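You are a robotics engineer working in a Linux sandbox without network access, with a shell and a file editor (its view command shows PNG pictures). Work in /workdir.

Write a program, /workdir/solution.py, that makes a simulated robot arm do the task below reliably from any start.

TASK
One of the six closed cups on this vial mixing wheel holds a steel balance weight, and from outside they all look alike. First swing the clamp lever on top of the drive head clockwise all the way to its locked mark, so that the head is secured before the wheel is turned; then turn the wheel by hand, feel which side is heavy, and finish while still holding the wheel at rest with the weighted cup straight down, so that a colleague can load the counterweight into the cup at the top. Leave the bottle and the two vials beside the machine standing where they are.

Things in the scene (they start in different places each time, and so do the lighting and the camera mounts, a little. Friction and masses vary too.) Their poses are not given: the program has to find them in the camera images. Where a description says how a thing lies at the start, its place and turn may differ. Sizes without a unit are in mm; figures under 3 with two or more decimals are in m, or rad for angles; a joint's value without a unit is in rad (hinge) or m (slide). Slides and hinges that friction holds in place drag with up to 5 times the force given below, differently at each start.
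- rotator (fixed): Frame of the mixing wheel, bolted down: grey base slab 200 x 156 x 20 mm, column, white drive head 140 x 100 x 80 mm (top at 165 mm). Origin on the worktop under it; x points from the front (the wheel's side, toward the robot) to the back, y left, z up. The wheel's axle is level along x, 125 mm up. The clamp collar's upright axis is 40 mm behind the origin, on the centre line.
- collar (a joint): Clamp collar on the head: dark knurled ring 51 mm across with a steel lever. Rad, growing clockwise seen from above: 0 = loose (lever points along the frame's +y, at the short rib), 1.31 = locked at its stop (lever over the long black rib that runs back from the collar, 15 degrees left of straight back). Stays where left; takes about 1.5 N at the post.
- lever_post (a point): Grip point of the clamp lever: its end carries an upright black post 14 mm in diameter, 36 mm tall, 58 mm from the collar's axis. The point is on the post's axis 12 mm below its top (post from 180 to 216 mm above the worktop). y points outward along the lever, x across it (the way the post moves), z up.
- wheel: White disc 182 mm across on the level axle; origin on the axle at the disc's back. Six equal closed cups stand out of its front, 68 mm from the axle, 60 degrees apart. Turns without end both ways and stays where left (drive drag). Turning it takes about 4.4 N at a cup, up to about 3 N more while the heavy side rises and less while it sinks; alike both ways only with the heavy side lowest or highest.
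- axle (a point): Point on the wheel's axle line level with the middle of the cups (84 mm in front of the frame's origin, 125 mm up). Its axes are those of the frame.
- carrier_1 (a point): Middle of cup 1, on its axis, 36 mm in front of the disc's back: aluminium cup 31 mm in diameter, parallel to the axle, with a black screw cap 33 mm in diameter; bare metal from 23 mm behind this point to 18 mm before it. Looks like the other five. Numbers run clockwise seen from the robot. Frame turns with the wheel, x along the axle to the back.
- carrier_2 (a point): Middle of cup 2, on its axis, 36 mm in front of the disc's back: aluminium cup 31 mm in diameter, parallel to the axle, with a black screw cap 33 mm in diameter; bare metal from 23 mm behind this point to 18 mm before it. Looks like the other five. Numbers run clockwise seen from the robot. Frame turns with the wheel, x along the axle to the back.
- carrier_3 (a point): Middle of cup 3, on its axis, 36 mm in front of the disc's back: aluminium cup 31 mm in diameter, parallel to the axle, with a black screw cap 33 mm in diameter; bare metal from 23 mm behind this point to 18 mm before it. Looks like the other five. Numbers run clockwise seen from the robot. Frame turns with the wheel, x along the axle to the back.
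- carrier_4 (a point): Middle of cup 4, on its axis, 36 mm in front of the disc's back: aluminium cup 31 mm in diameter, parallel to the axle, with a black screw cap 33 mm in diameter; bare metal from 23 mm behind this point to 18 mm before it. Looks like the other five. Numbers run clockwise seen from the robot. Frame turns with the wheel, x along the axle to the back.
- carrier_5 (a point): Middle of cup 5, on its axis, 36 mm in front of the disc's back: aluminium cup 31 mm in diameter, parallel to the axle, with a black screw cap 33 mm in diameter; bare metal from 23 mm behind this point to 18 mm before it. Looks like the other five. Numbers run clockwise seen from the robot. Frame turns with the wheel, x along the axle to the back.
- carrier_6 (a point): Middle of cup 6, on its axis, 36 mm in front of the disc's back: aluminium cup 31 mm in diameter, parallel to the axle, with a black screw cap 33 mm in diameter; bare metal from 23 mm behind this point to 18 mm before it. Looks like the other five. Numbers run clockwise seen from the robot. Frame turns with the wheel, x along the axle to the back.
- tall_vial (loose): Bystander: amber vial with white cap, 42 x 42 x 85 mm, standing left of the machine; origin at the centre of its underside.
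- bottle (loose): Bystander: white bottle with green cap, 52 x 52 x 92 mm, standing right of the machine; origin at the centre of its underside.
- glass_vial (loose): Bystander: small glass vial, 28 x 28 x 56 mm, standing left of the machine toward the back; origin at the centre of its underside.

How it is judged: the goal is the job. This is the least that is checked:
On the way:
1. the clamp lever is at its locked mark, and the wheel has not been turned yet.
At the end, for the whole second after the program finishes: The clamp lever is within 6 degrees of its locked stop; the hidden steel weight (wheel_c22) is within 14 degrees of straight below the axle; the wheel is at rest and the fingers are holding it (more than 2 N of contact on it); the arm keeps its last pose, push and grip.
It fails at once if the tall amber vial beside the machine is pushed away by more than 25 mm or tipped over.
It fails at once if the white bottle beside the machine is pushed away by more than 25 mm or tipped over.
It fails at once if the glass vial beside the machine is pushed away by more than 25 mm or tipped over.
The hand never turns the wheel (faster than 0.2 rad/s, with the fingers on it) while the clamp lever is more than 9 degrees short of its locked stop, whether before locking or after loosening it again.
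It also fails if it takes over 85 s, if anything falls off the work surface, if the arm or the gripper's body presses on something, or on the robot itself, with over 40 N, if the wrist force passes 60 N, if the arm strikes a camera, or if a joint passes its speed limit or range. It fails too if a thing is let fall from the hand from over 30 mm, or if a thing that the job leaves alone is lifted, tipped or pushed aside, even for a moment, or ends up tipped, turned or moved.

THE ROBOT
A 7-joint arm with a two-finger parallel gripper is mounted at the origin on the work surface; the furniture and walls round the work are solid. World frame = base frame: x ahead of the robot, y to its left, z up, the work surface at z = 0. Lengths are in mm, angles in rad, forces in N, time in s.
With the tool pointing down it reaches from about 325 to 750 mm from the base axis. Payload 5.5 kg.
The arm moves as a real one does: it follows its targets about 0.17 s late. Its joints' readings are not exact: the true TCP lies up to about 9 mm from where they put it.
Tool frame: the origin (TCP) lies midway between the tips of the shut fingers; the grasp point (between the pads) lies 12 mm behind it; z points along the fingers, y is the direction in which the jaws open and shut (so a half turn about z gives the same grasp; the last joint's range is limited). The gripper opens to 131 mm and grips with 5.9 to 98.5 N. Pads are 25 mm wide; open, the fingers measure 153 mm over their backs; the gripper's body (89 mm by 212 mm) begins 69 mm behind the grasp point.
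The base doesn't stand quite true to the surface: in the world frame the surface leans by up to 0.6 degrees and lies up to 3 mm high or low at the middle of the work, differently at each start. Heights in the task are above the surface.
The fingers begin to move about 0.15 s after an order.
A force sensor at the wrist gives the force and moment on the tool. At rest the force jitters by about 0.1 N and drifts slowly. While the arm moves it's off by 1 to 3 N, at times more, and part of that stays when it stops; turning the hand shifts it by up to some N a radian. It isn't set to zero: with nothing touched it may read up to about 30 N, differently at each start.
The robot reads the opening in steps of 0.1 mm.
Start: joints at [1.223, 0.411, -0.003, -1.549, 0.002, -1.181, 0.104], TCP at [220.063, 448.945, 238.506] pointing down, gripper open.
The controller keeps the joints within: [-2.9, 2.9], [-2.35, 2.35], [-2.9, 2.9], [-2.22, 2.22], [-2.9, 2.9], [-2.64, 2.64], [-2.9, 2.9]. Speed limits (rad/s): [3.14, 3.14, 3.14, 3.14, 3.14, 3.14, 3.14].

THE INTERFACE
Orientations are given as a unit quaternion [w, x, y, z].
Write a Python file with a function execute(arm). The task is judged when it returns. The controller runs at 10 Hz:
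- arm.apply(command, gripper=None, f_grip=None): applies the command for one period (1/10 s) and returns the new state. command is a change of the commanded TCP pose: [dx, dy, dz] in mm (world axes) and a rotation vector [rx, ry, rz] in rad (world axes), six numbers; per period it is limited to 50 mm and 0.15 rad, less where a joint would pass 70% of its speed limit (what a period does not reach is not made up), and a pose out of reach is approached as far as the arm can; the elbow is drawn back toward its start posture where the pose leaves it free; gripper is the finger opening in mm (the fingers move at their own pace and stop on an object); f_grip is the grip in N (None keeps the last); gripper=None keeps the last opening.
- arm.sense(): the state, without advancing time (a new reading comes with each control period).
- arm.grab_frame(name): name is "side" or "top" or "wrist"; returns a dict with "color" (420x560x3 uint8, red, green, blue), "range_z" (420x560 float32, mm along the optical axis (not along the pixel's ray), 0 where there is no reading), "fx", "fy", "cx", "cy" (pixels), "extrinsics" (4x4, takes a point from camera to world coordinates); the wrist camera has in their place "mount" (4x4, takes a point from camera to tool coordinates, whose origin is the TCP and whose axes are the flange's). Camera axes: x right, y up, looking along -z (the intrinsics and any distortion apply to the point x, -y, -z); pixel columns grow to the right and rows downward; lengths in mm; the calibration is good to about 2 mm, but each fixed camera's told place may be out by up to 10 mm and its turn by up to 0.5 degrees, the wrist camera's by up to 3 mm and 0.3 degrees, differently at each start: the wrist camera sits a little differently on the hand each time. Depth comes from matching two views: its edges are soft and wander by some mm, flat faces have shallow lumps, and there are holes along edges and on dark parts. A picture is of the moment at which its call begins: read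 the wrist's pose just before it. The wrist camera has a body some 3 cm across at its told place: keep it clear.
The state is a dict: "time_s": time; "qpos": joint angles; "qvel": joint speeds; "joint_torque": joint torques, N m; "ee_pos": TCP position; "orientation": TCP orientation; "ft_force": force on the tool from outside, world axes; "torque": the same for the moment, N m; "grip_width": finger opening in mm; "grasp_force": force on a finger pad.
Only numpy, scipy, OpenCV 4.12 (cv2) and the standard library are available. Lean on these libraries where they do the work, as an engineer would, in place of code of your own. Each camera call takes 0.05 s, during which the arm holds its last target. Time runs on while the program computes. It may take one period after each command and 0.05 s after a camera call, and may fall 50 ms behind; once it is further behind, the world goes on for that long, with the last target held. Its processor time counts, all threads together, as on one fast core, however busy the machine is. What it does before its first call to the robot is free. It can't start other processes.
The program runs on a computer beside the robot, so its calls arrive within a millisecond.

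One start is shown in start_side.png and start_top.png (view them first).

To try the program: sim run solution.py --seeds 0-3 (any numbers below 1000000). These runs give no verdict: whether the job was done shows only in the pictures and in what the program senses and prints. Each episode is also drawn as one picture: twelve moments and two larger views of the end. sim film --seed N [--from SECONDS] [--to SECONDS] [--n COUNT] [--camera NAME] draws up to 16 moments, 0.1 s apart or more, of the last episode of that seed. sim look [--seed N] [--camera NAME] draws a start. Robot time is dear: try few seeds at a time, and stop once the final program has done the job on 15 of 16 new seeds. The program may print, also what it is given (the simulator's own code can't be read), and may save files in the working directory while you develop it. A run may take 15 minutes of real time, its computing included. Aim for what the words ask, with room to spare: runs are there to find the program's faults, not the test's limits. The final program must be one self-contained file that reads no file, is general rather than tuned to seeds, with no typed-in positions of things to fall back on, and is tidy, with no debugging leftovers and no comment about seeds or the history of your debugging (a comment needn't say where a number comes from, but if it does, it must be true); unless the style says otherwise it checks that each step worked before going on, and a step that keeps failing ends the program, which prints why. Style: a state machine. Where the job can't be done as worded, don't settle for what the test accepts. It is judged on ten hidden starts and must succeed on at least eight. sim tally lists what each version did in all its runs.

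```bash
cd /workdir; ls -la; sim --help; nproc; python3 -c "import scipy,cv2,numpy;print(scipy.__version__,cv2.__version__,numpy.__version__)"; python3 -c "import matplotlib"
```

View /workdir/start_side.png

View /workdir/start_top.png

```text
total 728
drwxr-xr-x  3 agent agent   4096 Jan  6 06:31 .
drwxr-xr-x 23 root  root    4096 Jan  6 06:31 ..
drwxr-xr-x  2 agent agent   4096 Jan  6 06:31 pics
-rw-r--r--  1 agent agent 341239 Jan  1  1970 start_side.png
-rw-r--r--  1 agent agent 387891 Jan  1  1970 start_top.png
usage: sim [-h] {run,look,film,tally} ...

positional arguments:
  {run,look,film,tally}

options:
  -h, --help            show this help message and exit
4
1.16.1 4.12.0 2.3.5
Traceback (most recent call last):
  File "<string>", line 1, in <module>
    import matplotlib
ModuleNotFoundError: No module named 'matplotlib'
```

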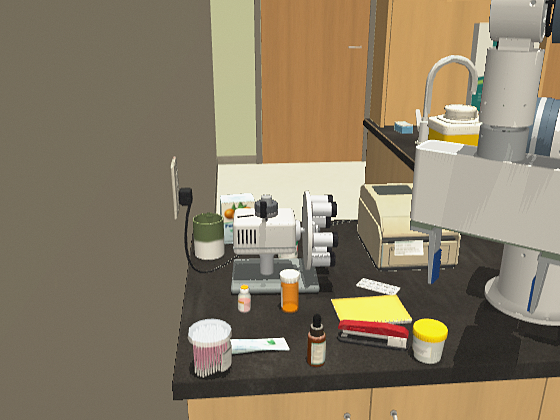

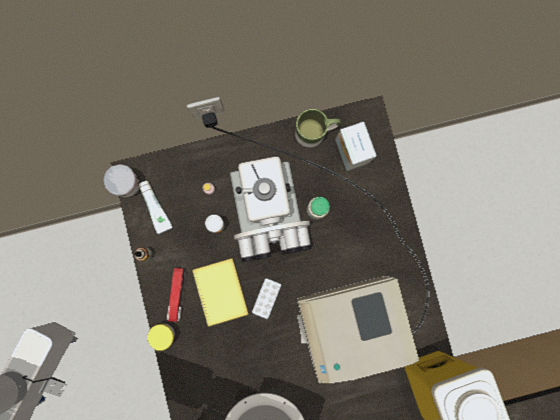

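```bash
cd /workdir; for c in run look film tally; do sim $c --help; done; ls pics; sim tally
```

```text
usage: sim run [-h] [--seeds SEEDS] [--film] program

positional arguments:
  program

options:
  -h, --help     show this help message and exit
  --seeds SEEDS
  --film
usage: sim look [-h] [--seed SEED] [--camera CAMERA]

options:
  -h, --help       show this help message and exit
  --seed SEED
  --camera CAMERA
usage: sim film [-h] [--seed SEED] [--from START] [--to STOP] [--n N]
                [--camera CAMERA]

options:
  -h, --help       show this help message and exit
  --seed SEED
  --from START
  --to STOP
  --n N
  --camera CAMERA
usage: sim tally [-h] [program]

positional arguments:
  program

options:
  -h, --help  show this help message and exit
no runs yet
```

```bash
cd /workdir; mkdir -p dev data; cat > dev/grab.py <<'E'
import numpy as np, pickle, time, os
def execute(arm):
    s=arm.sense()
    print(s)
    d={n:arm.grab_frame(n) for n in ("side","top","wrist")}
    d['s']=s
    for n in ("side","top","wrist"):
        print(n,{k:v for k,v in d[n].items() if k not in('color','range_z')})
    pickle.dump(d,open('/workdir/data/g_%d.pkl'%int(time.time()*1000),'wb'))
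E
sim run dev/grab.py --seeds 0-3; ls data pics; for i in 1 2 3; do sim look --seed $i; done
```

```text
seed 0: ran (1.45 s)
  peaks (forces smoothed over 0.04 s; joint_speed as a share of its limit): {'wrist_N': 0.13, 'joint_speed': 0.0}
  printed:
    {'time_s': 0.0, 'qpos': array([ 1.22264797,  0.41147907, -0.00210248, -1.55577498,  0.00272626,
           -1.18101968,  0.10390157]), 'qvel': array([-1.28166517e-03, -1.23614692e-03, -1.32050357e-03, -3.33083550e-05,
            7.43274113e-04,  2.28226180e-03,  1.65524649e-04]), 'joint_torque': array([-3.19781789e-02, -8.40757009e+01, -5.08294501e+00,  2.17446097e+01,
           -1.87556056e+00, -1.03119773e-01,  1.43472348e-02]), 'ee_pos': array([217.90060307, 446.25901426, 236.14846284]), 'orientation': array([ 0.00139247,  0.84837105,  0.52939089, -0.00314951]), 'ft_force': array([  5.19840309,   9.9859934 , -16.72619791]), 'torque': array([ 0.24052261, -0.30387716, -0.10825136]), 'grasp_force': 0.0, 'grip_width': 131.052}
    side {'fx': 565.3677466961864, 'fy': 565.3677466961864, 'cx': 282.48593925664494, 'cy': 220.90598553261862, 'extrinsics': array([[-9.85925895e-01,  4.87659824e-02, -1.59912505e-01,
             3.46242308e+02],
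           [-1.66795684e-01, -3.51986086e-01,  9.21023884e-01,
             1.19944516e+03],
           [-1.13723424e-02,  9.34734013e-01,  3.55166152e-01,
             6.09158883e+02],
           [ 0.00000000e+00,  0.00000000e+00,  0.00000000e+00,
             1.00000000e+00]])}
    top {'fx': 556.6086725037118, 'fy': 556.6086725037118, 'cx': 278.97136506550254, 'cy': 211.5878214165308, 'extrinsics': array([[-1.69877865e-04,  9.96311579e-01, -8.58091432e-02,
             4.66585078e+02],
           [-9.99991263e-01, -5.27651636e-04, -4.14674987e-03,
            -6.48331936e+00],
           [-4.17673225e-03,  8.58076890e-02,  9.96302964e-01,
             1.45255458e+03],
           [ 0.00000000e+00,  0.00000000e+00,  0.00000000e+00,
             1.00000000e+00]])}
    wrist {'fx': 355.5893842800424, 'fy': 355.5893842800424, 'cx': 278.3056562490649, 'cy': 204.60441295898727, 'mount': array([[-2.86267049e-04,  9.69744224e-01,  2.44123039e-01,
             7.31805213e+01],
           [ 9.99999611e-01,  4.81179911e-04, -7.38785255e-04,
            -2.46475271e+01],
           [-8.33899836e-04,  2.44122733e-01, -9.69743985e-01,
            -1.82031680e+02],
           [ 0.00000000e+00,  0.00000000e+00,  0.00000000e+00,
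             1.00000000e+00]])}
seed 1: ran (1.45 s)
  peaks (forces smoothed over 0.04 s; joint_speed as a share of its limit): {'wrist_N': 0.14, 'joint_speed': 0.0}
  printed:
    {'time_s': 0.0, 'qpos': array([ 1.22274524,  0.41148413, -0.00209324, -1.54924389,  0.00274862,
           -1.18105831,  0.10389813]), 'qvel': array([-0.00059313, -0.0006143 ,  0.00189236,  0.00138508,  0.00074697,
            0.00149461,  0.00057829]), 'joint_torque': array([-5.24928182e-01, -8.35439732e+01, -5.11795348e+00,  2.98601361e+01,
           -1.89346828e+00, -1.49298104e-01,  1.40417062e-02]), 'ee_pos': array([218.99926007, 449.45103022, 238.24254641]), 'orientation': array([-6.13121699e-04,  8.48346203e-01,  5.29441200e-01, -6.00193656e-04]), 'ft_force': array([ 1.4856052 , -9.52374436, -4.313179  ]), 'torque': array([-0.10042085,  0.0341262 , -0.12366568]), 'grasp_force': 0.0, 'grip_width': 131.052}
    side {'fx': 565.3677466961864, 'fy': 565.3677466961864, 'cx': 282.48593925664494, 'cy': 220.90598553261862, 'extrinsics': array([[-9.88842408e-01,  5.69407339e-02, -1.37653348e-01,
             3.69000339e+02],
           [-1.48946023e-01, -3.63021848e-01,  9.19799011e-01,
             1.20773481e+03],
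           [ 2.40285791e-03,  9.30039188e-01,  3.67452494e-01,
             6.24211049e+02],
           [ 0.00000000e+00,  0.00000000e+00,  0.00000000e+00,
             1.00000000e+00]])}
    top {'fx': 556.6086725037118, 'fy': 556.6086725037118, 'cx': 278.97136506550254, 'cy': 211.5878214165308, 'extrinsics': array([[-1.91124411e-02,  9.98383720e-01, -5.35225393e-02,
             4.73105923e+02],
           [-9.99811320e-01, -1.88991502e-02,  4.48840957e-03,
            -6.78943897e+00],
           [ 3.46962454e-03,  5.35982252e-02,  9.98556554e-01,
             1.44282026e+03],
           [ 0.00000000e+00,  0.00000000e+00,  0.00000000e+00,
             1.00000000e+00]])}
    wrist {'fx': 355.5893842800424, 'fy': 355.5893842800424, 'cx': 278.3056562490649, 'cy': 204.60441295898727, 'mount': array([[-2.86267049e-04,  9.69744224e-01,  2.44123039e-01,
             7.31805185e+01],
           [ 9.99999611e-01,  4.81179911e-04, -7.38785255e-04,
            -2.46476050e+01],
           [-8.33899836e-04,  2.44122733e-01, -9.69743985e-01,
            -1.82035374e+02],
           [ 0.00000000e+00,  0.00000000e+00,  0.00000000e+00,
             1.00000000e+00]])}
seed 2: ran (1.45 s)
  peaks (forces smoothed over 0.04 s; joint_speed as a share of its limit): {'wrist_N': 0.13, 'joint_speed': 0.0}
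  printed:
    {'time_s': 0.0, 'qpos': array([ 1.22262999,  0.41148079, -0.00210711, -1.55576934,  0.00272039,
           -1.18100748,  0.10389918]), 'qvel': array([ 9.55286756e-04, -3.20912322e-04,  7.30216314e-04, -1.37587933e-03,
            7.84136981e-04,  6.75413028e-04, -1.27866679e-05]), 'joint_torque': array([-1.02728947e-01, -8.42085164e+01, -5.08661612e+00,  2.17247810e+01,
           -1.86499710e+00, -1.09472411e-01, -2.13343780e-03]), 'ee_pos': array([217.91511772, 446.26001847, 236.1500997 ]), 'orientation': array([ 0.00139035,  0.84837573,  0.52938344, -0.00314093]), 'ft_force': array([ -0.38871888,  -3.6260106 , -14.3549837 ]), 'torque': array([ 0.14420557,  0.18854876, -0.05262765]), 'grasp_force': 0.0, 'grip_width': 131.052}
    side {'fx': 565.3677466961864, 'fy': 565.3677466961864, 'cx': 282.48593925664494, 'cy': 220.90598553261862, 'extrinsics': array([[-9.85680675e-01,  3.49370703e-02, -1.64963654e-01,
             3.68922852e+02],
           [-1.66152470e-01, -3.68071920e-01,  9.14831361e-01,
             1.20048366e+03],
           [-2.87569611e-02,  9.29140712e-01,  3.68606259e-01,
             6.26654911e+02],
           [ 0.00000000e+00,  0.00000000e+00,  0.00000000e+00,
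             1.00000000e+00]])}
    top {'fx': 556.6086725037118, 'fy': 556.6086725037118, 'cx': 278.97136506550254, 'cy': 211.5878214165308, 'extrinsics': array([[-2.99791552e-02,  9.95771602e-01, -8.68341294e-02,
             4.48345861e+02],
           [-9.99460968e-01, -3.10260243e-02, -1.07312467e-02,
            -2.72511275e+01],
           [-1.33799885e-02,  8.64656093e-02,  9.96164983e-01,
             1.47462082e+03],
           [ 0.00000000e+00,  0.00000000e+00,  0.00000000e+00,
             1.00000000e+00]])}
    wrist {'fx': 355.5893842800424, 'fy': 355.5893842800424, 'cx': 278.3056562490649, 'cy': 204.60441295898727, 'mount': array([[-2.86267049e-04,  9.69744224e-01,  2.44123039e-01,
             7.31759045e+01],
           [ 9.99999611e-01,  4.81179911e-04, -7.38785255e-04,
            -2.46469213e+01],
           [-8.33899836e-04,  2.44122733e-01, -9.69743985e-01,
            -1.82039965e+02],
           [ 0.00000000e+00,  0.00000000e+00,  0.00000000e+00,
             1.00000000e+00]])}
seed 3: ran (1.45 s)
  peaks (forces smoothed over 0.04 s; joint_speed as a share of its limit): {'wrist_N': 0.13, 'joint_speed': 0.0}
  printed:
    {'time_s': 0.0, 'qpos': array([ 1.22253381,  0.41148018, -0.00216779, -1.55577339,  0.00270485,
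           -1.1810131 ,  0.10389927]), 'qvel': array([ 8.14382388e-05, -6.83110159e-05, -8.97253885e-04, -6.51627079e-04,
           -1.12753251e-04, -8.71702707e-04,  1.41709108e-04]), 'joint_torque': array([ 5.90492927e-01, -8.41231763e+01, -4.84245376e+00,  2.17235079e+01,
           -1.83434530e+00, -9.66710629e-02,  1.74060719e-02]), 'ee_pos': array([217.98721049, 446.21429092, 236.15435291]), 'orientation': array([ 0.00140811,  0.84841437,  0.5293215 , -0.00313271]), 'ft_force': array([ 4.71460131, -0.00709404,  0.46345507]), 'torque': array([ 0.0008782 , -0.0659907 , -0.03370623]), 'grasp_force': 0.0, 'grip_width': 131.052}
    side {'fx': 565.3677466961864, 'fy': 565.3677466961864, 'cx': 282.48593925664494, 'cy': 220.90598553261862, 'extrinsics': array([[-9.81272182e-01,  8.38590558e-02, -1.73414429e-01,
             3.39554134e+02],
           [-1.92021137e-01, -3.54543100e-01,  9.15110416e-01,
             1.20236196e+03],
           [ 1.52574064e-02,  9.31271630e-01,  3.64005992e-01,
             6.15463573e+02],
           [ 0.00000000e+00,  0.00000000e+00,  0.00000000e+00,
             1.00000000e+00]])}
    top {'fx': 556.6086725037118, 'fy': 556.6086725037118, 'cx': 278.97136506550254, 'cy': 211.5878214165308, 'extrinsics': array([[-1.23156788e-02,  9.96775455e-01, -7.92907040e-02,
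             4.51154258e+02],
           [-9.99915477e-01, -1.26072385e-02, -3.17752333e-03,
            -2.14199681e+01],
           [-4.16691408e-03,  7.92448688e-02,  9.96846471e-01,
             1.46608626e+03],
           [ 0.00000000e+00,  0.00000000e+00,  0.00000000e+00,
             1.00000000e+00]])}
    wrist {'fx': 355.5893842800424, 'fy': 355.5893842800424, 'cx': 278.3056562490649, 'cy': 204.60441295898727, 'mount': array([[-2.86267049e-04,  9.69744224e-01,  2.44123039e-01,
             7.31789121e+01],
           [ 9.99999611e-01,  4.81179911e-04, -7.38785255e-04,
            -2.46473103e+01],
           [-8.33899836e-04,  2.44122733e-01, -9.69743985e-01,
            -1.82033894e+02],
           [ 0.00000000e+00,  0.00000000e+00,  0.00000000e+00,
             1.00000000e+00]])}
4 run
data:
g_1799217104501.pkl
g_1799217104571.pkl
g_1799217104601.pkl
g_1799217104604.pkl

pics:
picture: /workdir/pics/look_1.png
picture: /workdir/pics/look_2.png
picture: /workdir/pics/look_3.png
```

```bash
cd /workdir; ls pics; cat > dev/v.py <<'E'
import pickle,glob,cv2,numpy as np
fs=sorted(glob.glob('data/g_*'))
rows=[]
for f in fs:
    d=pickle.load(open(f,'rb'))
    rows.append(np.hstack([d[n]['color'][...,::-1] for n in('side','top','wrist')]))
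cv2.imwrite('pics/a.png',np.vstack(rows))
E
python3 dev/v.py
```

View /workdir/pics/a.png

View /workdir/pics/look_1.png

```text
look_1.png
look_2.png
look_3.png
```

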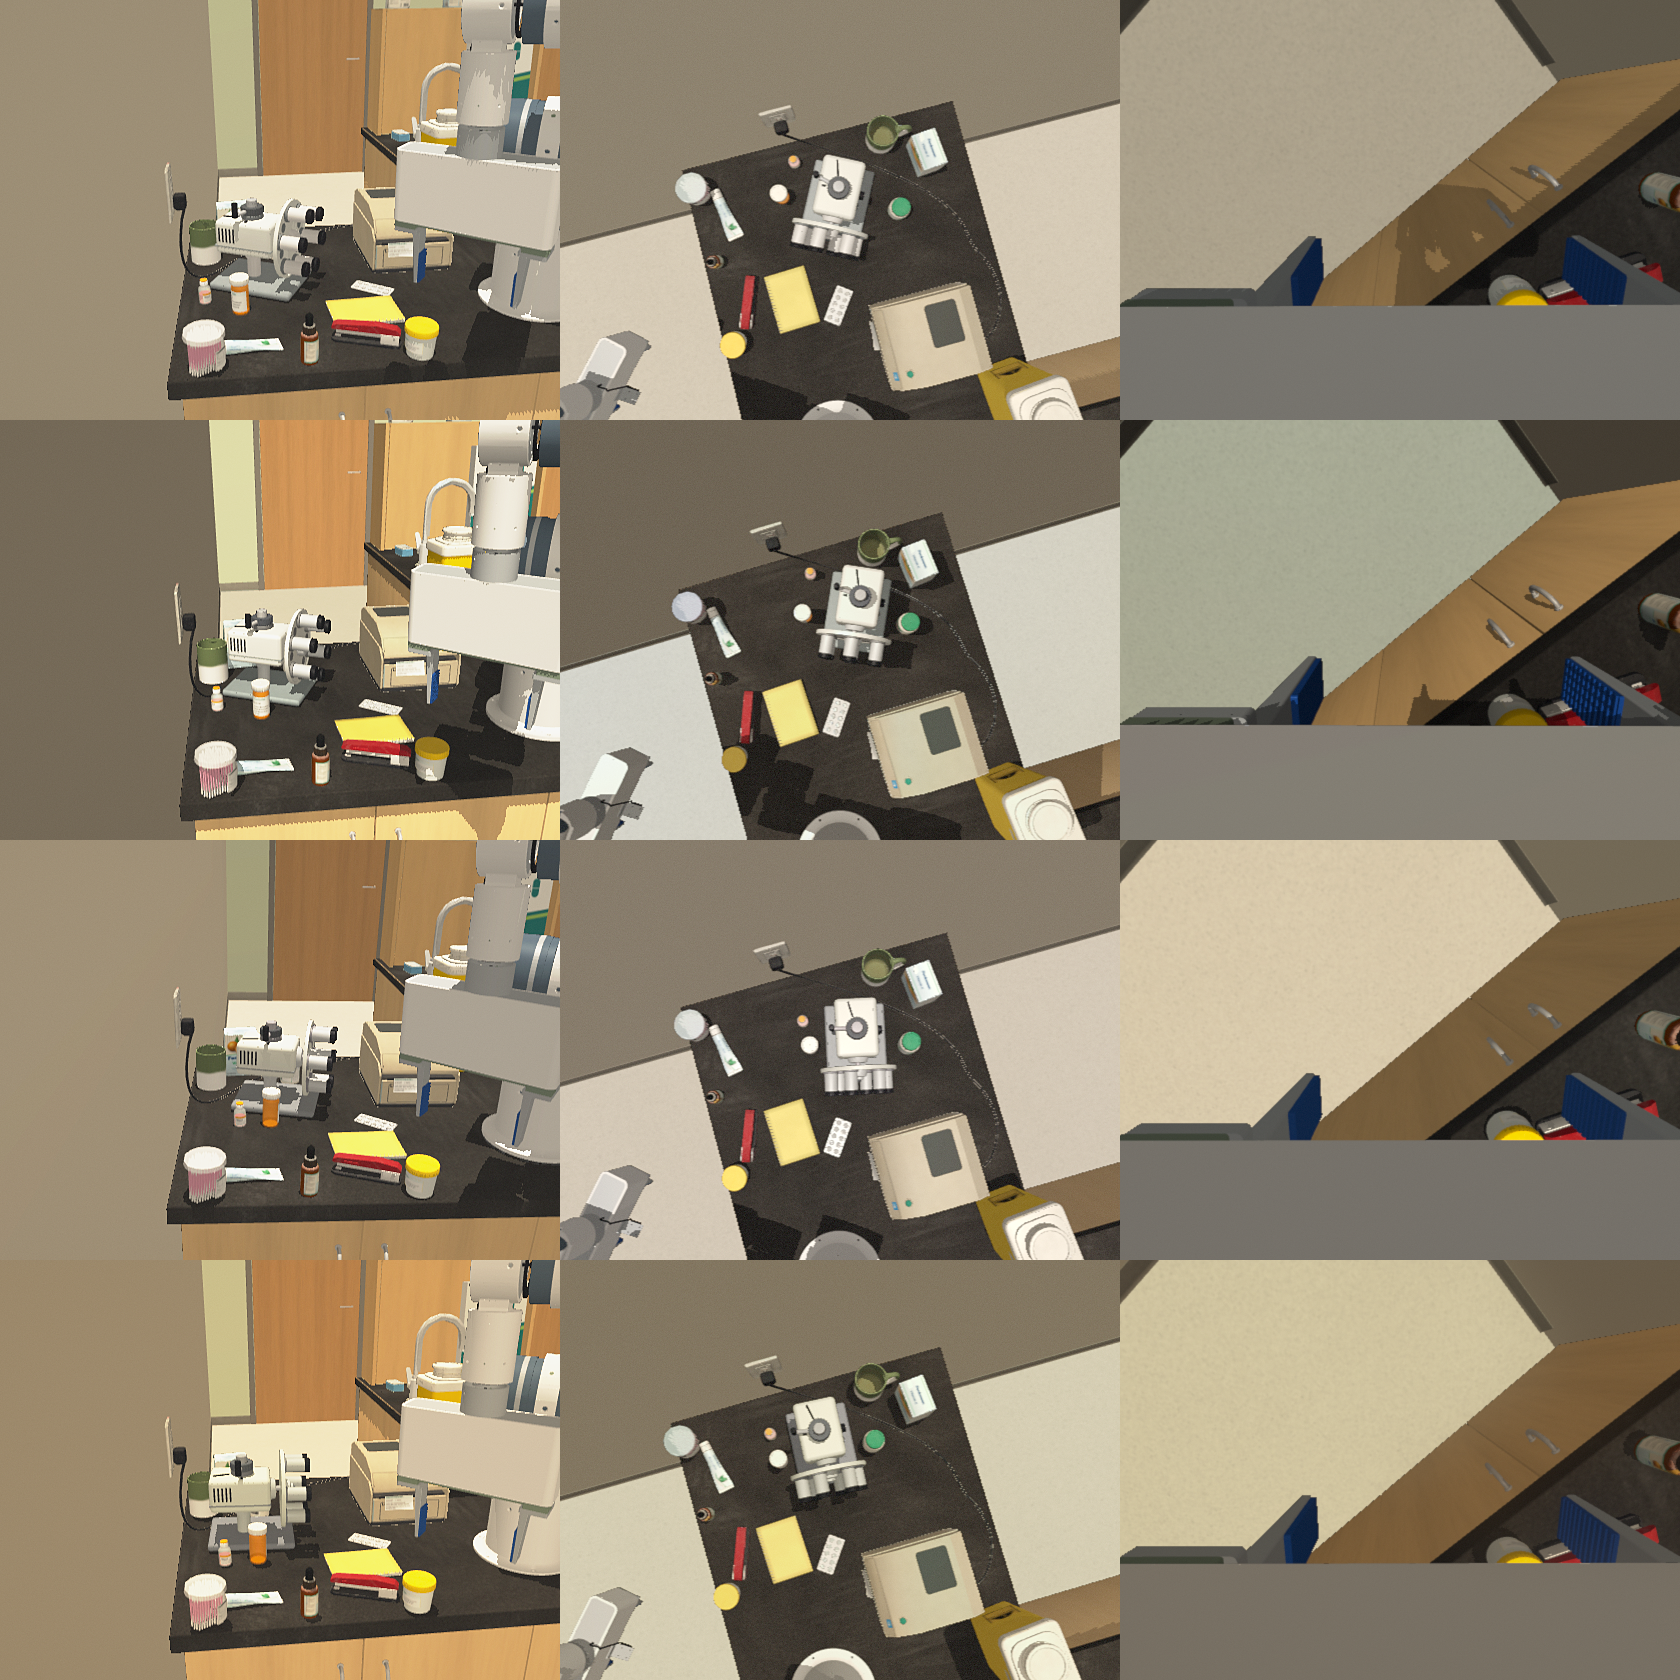

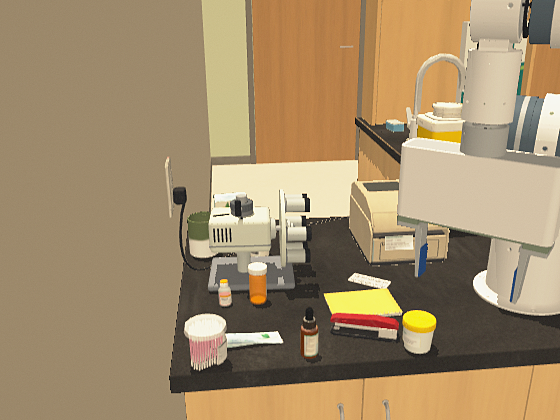

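```bash
cd /workdir; cat > dev/hm.py <<'E'
import pickle,glob,cv2,numpy as np
def cloud(f,T):
    z=f['range_z'];v,u=np.mgrid[:420,:560]
    P=np.stack([(u-f['cx'])/f['fx']*z,-(v-f['cy'])/f['fy']*z,-z],-1)
    return P@T[:3,:3].T+T[:3,3], z>0
if __name__=='__main__':
  fs=sorted(glob.glob('data/g_*'))
  ims=[]
  for f in fs[:2]:
    d=pickle.load(open(f,'rb'))
    row=[]
    for n in ('top','side'):
        P,m=cloud(d[n],d[n]['extrinsics'])
        p=P[m];c=d[n]['color'][m]
        o=np.argsort(p[:,2]);p=p[o];c=c[o]
        im=np.zeros((900,900,3),np.uint8)
        col=cv2.applyColorMap(np.clip(p[:,2]/300*255,0,255).astype(np.uint8)[:,None],cv2.COLORMAP_JET)[:,0]
        for q,k in zip(p,col):
            if q[2]>-30 and q[2]<500: cv2.circle(im,(int(450-q[1]),int(850-q[0])),2,k.tolist(),-1)
        for g in range(-400,900,100):
            cv2.line(im,(0,850-g),(900,850-g),(120,120,120));cv2.line(im,(450-g,0),(450-g,900),(120,120,120))
            cv2.putText(im,str(g),(0,850-g),0,.5,(255,255,255));cv2.putText(im,str(g),(450-g,15),0,.5,(255,255,255))
        row.append(im)
    ims.append(np.hstack(row))
  cv2.imwrite('pics/a.png',np.vstack(ims))
E
python3 dev/hm.py
```

View /workdir/pics/a.png

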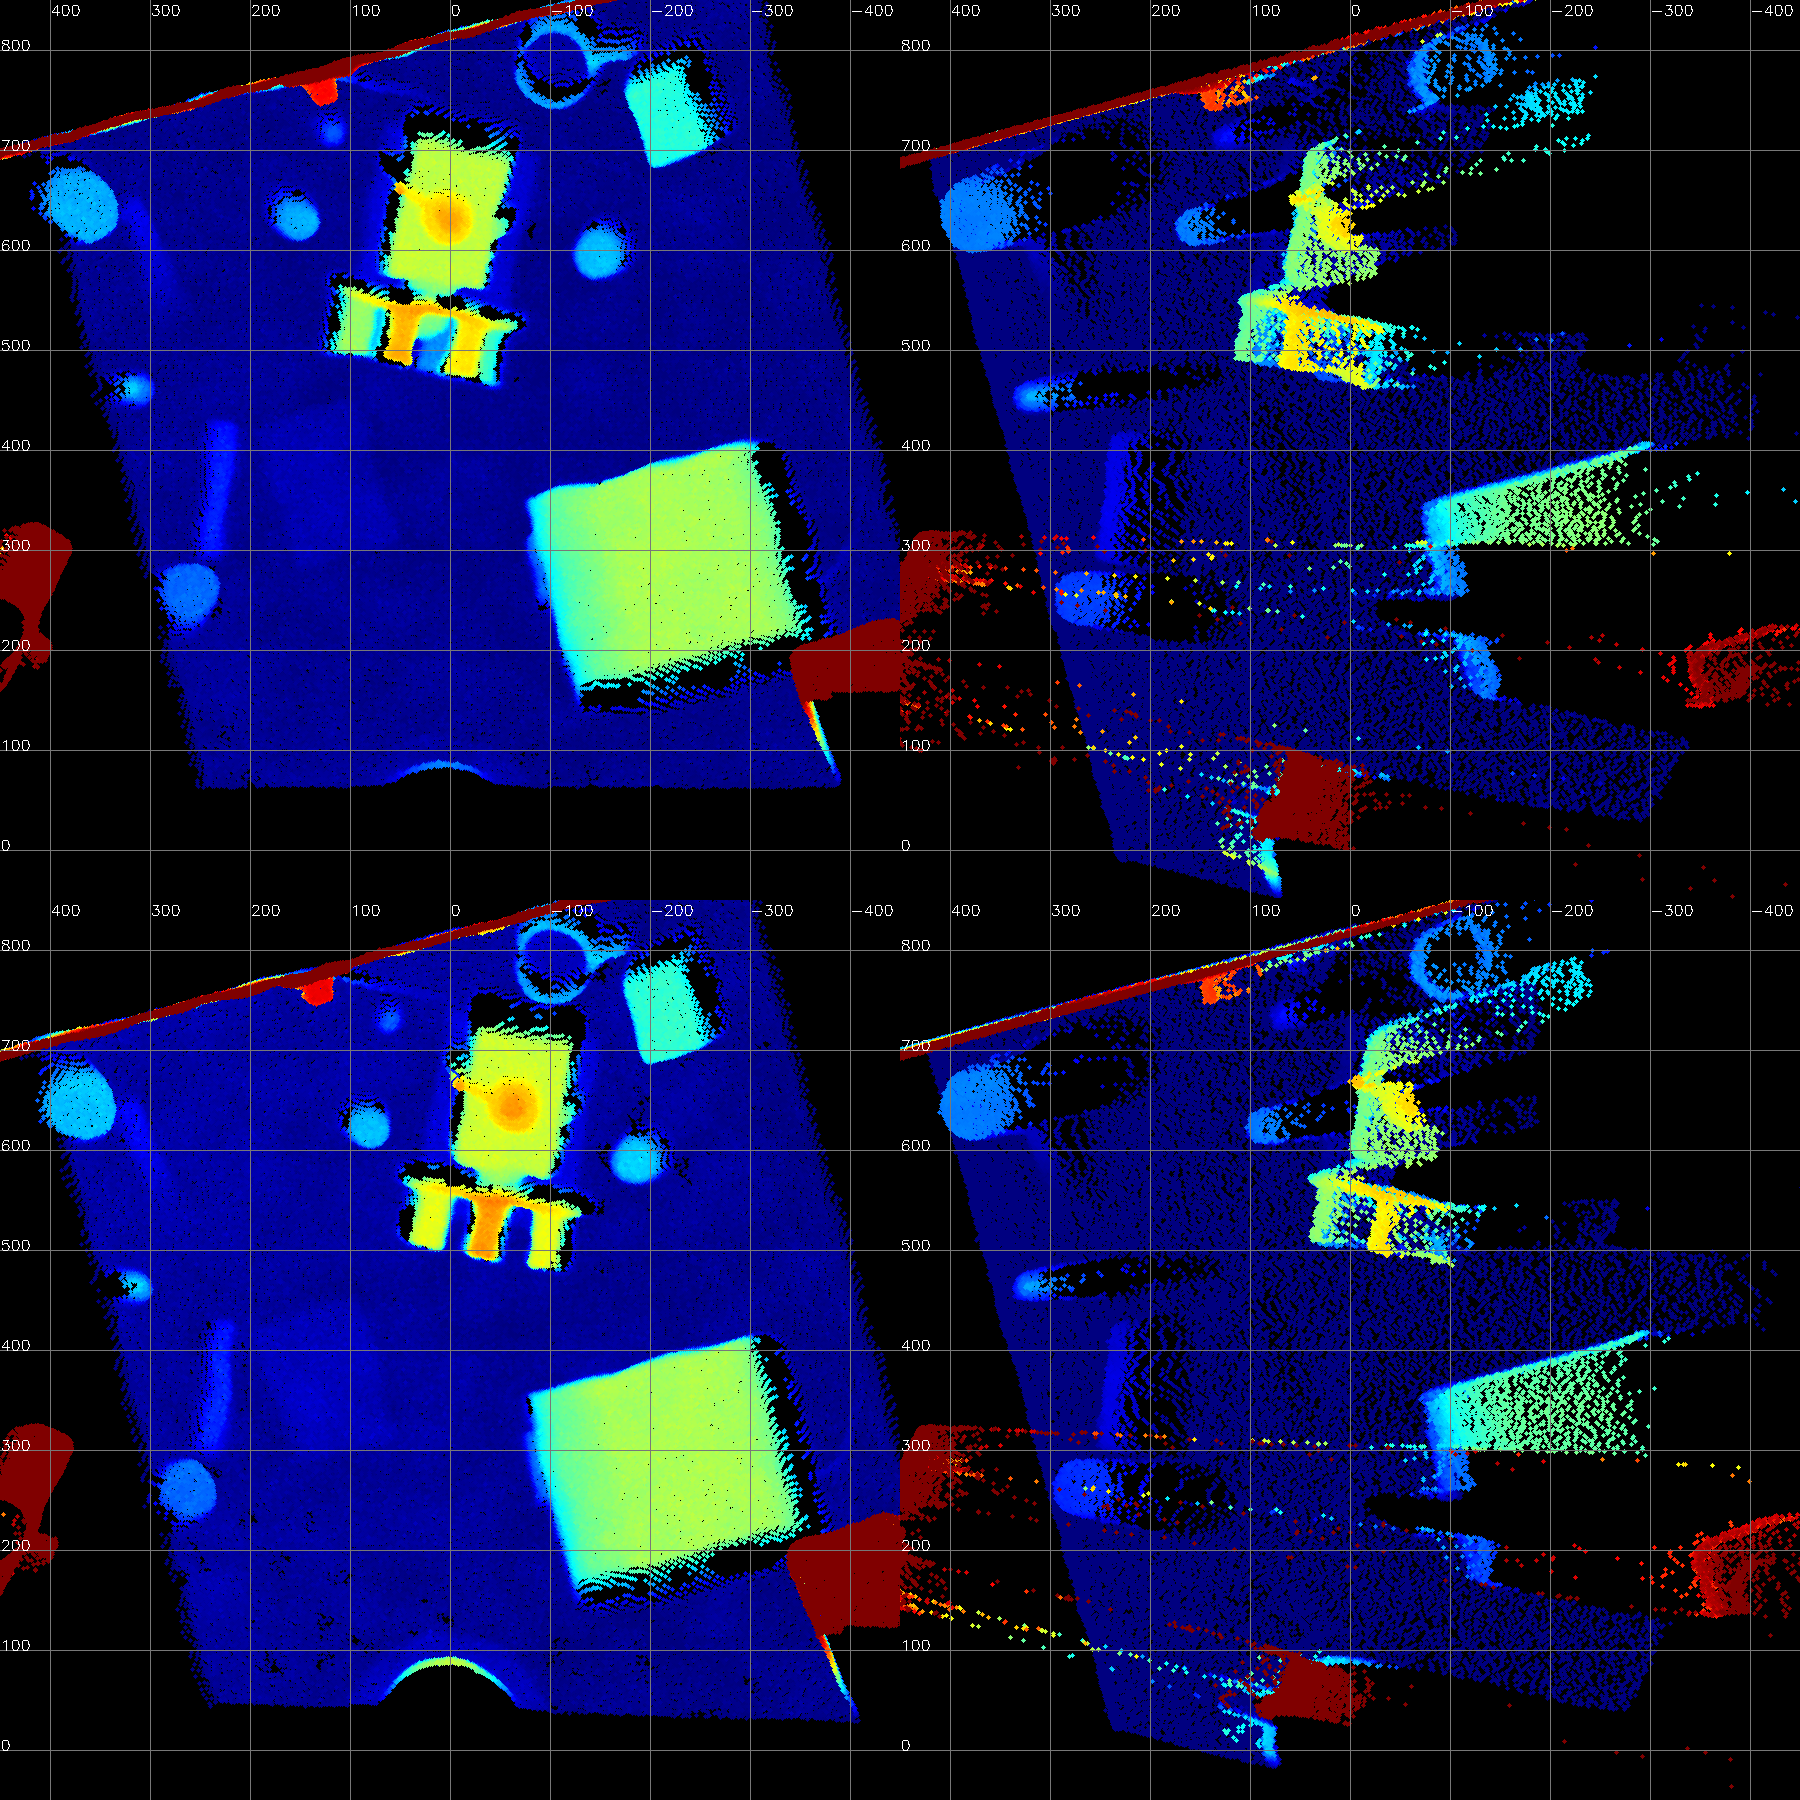

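```bash
cd /workdir; cat > dev/c.py <<'E'
import pickle,glob,cv2,numpy as np,time
from hm import cloud
def coarse(f):
    P,m=cloud(f,f['extrinsics']); p=P[m]
    p=p[(p[:,2]>-40)&(p[:,2]<260)&(np.hypot(p[:,0],p[:,1])<950)]
    cell=4.; x0,y0=0,-800
    H=np.full((240,400),-1,np.float32)
    i=((p[:,0]-x0)/cell).astype(int);j=((p[:,1]-y0)/cell).astype(int)
    k=(i>=0)&(i<240)&(j>=0)&(j<400)
    np.maximum.at(H,(i[k],j[k]),np.maximum(p[k,2],0).astype(np.float32))
    H=np.maximum(H,0)
    g=(np.arange(81)-40)*cell; X,Y=np.meshgrid(g,g,indexing='ij')
    best=(1e18,)
    for yaw in np.radians(np.arange(-48,49,4)):
        x=X*np.cos(yaw)+Y*np.sin(yaw);y=-X*np.sin(yaw)+Y*np.cos(yaw)
        T=np.zeros_like(X,np.float32)
        T[(abs(x-40)<70)&(abs(y)<50)]=165
        T[np.hypot(x-40,y)<25]=190
        w=(x>-110)&(x<-48)&(abs(y)<85)
        T[w]=(100+np.sqrt(np.maximum(91**2-y**2,0)))[w]
        M=((x>-135)&(x<130)&(abs(y)<100)).astype(np.float32)
        r=cv2.matchTemplate(H,T,cv2.TM_SQDIFF,mask=M)/M.sum()
        v,_,loc,_=cv2.minMaxLoc(r)
        if v<best[0]: best=(v,x0+(loc[1]+40.5)*cell,y0+(loc[0]+40.5)*cell,yaw)
    return best
if __name__=='__main__':
  for f in sorted(glob.glob('data/g_*')):
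    d=pickle.load(open(f,'rb'));t=time.process_time();b=coarse(d['top']);print(b[0]**.5,b[1:3],np.degrees(b[3]),time.process_time()-t)
E
python3 dev/c.py
python3 - <<'E'
import re
c=open('/workdir/dev/c.py').read().split("if __name__")[0].replace("from hm import cloud","")
h=open('/workdir/dev/hm.py').read().split("if __name__")[0]
open('/workdir/dev/look.py','w').write(h+c+'''
from scipy.spatial.transform import Rotation as Rot
LOG=[]
def rot(s): return Rot.from_quat(s['orientation'],scalar_first=True)
def ori(yaw,tilt): return Rot.from_euler('ZY',[yaw,-tilt])*Rot.from_euler('x',np.pi)
def execute(arm):
    s=arm.sense(); out={'top':arm.grab_frame('top'),'side':arm.grab_frame('side'),'views':[]}
    _,x,y,yaw=coarse(out['top']); out['coarse']=(x,y,yaw)
    cmd=[s['ee_pos'].copy(),rot(s)]
    def step(d,**k):
        s=arm.apply(d,**k);LOG.append((s,cmd[0].copy(),cmd[1].as_quat()));return s
    def move(p,R,T,**k):
        n=int(T*10);p0,R0=cmd;dr=(R*R0.inv()).as_rotvec();u=np.linspace(0,1,n+1);u=u*u*(3-2*u)
        for du in np.diff(u): step(np.r_[(p-p0)*du,dr*du],**k)
        cmd[:]=p,R
    def wait(n,**k):
        for i in range(n): s=step(np.zeros(6),**k)
        return s
    F=Rot.from_euler('z',yaw);o=np.array([x,y,0])
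    wait(5)
    move(s['ee_pos']+[30,-30,90],cmd[1],.8)
    for loc,tilt in (([-130,0,300],.35),([-84,0,260],0),([-10,0,280],.35)):
        p=o+F.apply(loc);R=ori(yaw,tilt)
        move(p,R,2.5 if not out['views'] else 1.2)
        s=wait(8)
        print(s['time_s'],s['ee_pos']-p,(rot(s)*R.inv()).as_rotvec(),s['qpos'].round(2),s['ft_force'])
        out['views'].append((s,arm.grab_frame('wrist')))
    p=o+F.apply([-84,0,260]);R=ori(yaw,0)
    move(p,R,1.);wait(10)
    wait(15,gripper=40);wait(6,gripper=60)
    for T in (1,2):
      for k in range(2):
        move(p+[0,40,0],R,T);wait(6);move(p,R,T);wait(6)
    out['log']=LOG
    pickle.dump(out,open('/workdir/data/l_%d.pkl'%int(x*1000+y),'wb'))
''')
E
sim run dev/look.py --seeds 0-1
```

```text
48.3455579009075 (594.0, 10.0) -12.000000000000002 0.20079753399999994
59.81286735780605 (606.0, -58.0) -8.0 0.131172701
48.27271870418891 (570.0, -58.0) 0.0 0.12146983300000003
47.13403945962249 (602.0, 26.0) 12.000000000000002 0.12177769400000005
seed 0: ran (31.16 s, 0.11 s of it while the program computed)
  peaks (forces smoothed over 0.04 s; joint_speed as a share of its limit): {'wrist_N': 1.26, 'joint_speed': 0.19}
  printed:
    4.8083 [2.38484142 2.73083734 2.27150838] [-0.00187875 -0.00691823 -0.00119309] [ 0.74  0.18 -0.43 -1.84 -0.14 -0.84  0.62] [  6.12808767   8.39177995 -16.34559792]
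    6.8583 [2.35962166 2.92188414 2.2516084 ] [-0.00212159 -0.00590993 -0.00045561] [ 0.24  0.46 -0.12 -1.42  0.05 -1.26  0.33] [  6.22664534   8.69699627 -16.60992201]
    8.9083 [1.8486318  2.01508295 2.7472669 ] [-0.00316235 -0.00693394 -0.00180722] [ 0.34  0.36 -0.18 -1.62 -0.1  -0.83  0.45] [  6.24647143   8.20883584 -15.9958353 ]
seed 1: ran (31.14 s, 0.09 s of it while the program computed)
  peaks (forces smoothed over 0.04 s; joint_speed as a share of its limit): {'wrist_N': 1.32, 'joint_speed': 0.18}
  printed:
    4.7917 [ 1.38983994 -0.3624649   0.12784457] [-0.00118462 -0.00044607 -0.00124241] [ 0.4   0.16 -0.37 -1.79  0.15 -0.86 -0.23] [ 0.26737128 -9.59219332 -4.35822775]
    6.8417 [ 1.24257232 -0.4703909   0.31067161] [-0.00163276 -0.00036636 -0.00082745] [ 0.18  0.47 -0.1  -1.4   0.05 -1.27 -0.13] [ 0.61603221 -9.38926908 -4.63396281]
    8.8917 [0.73784448 0.84654485 0.17027609] [ 0.00098736 -0.00047127 -0.00074813] [ 0.17  0.35 -0.09 -1.59  0.09 -0.86 -0.16] [ 0.38922937 -9.89409831 -4.47342815]
seed 0 drawn, picture: /workdir/pics/film_6_0.png
seed 1 drawn, picture: /workdir/pics/film_6_1.png
2 run
```

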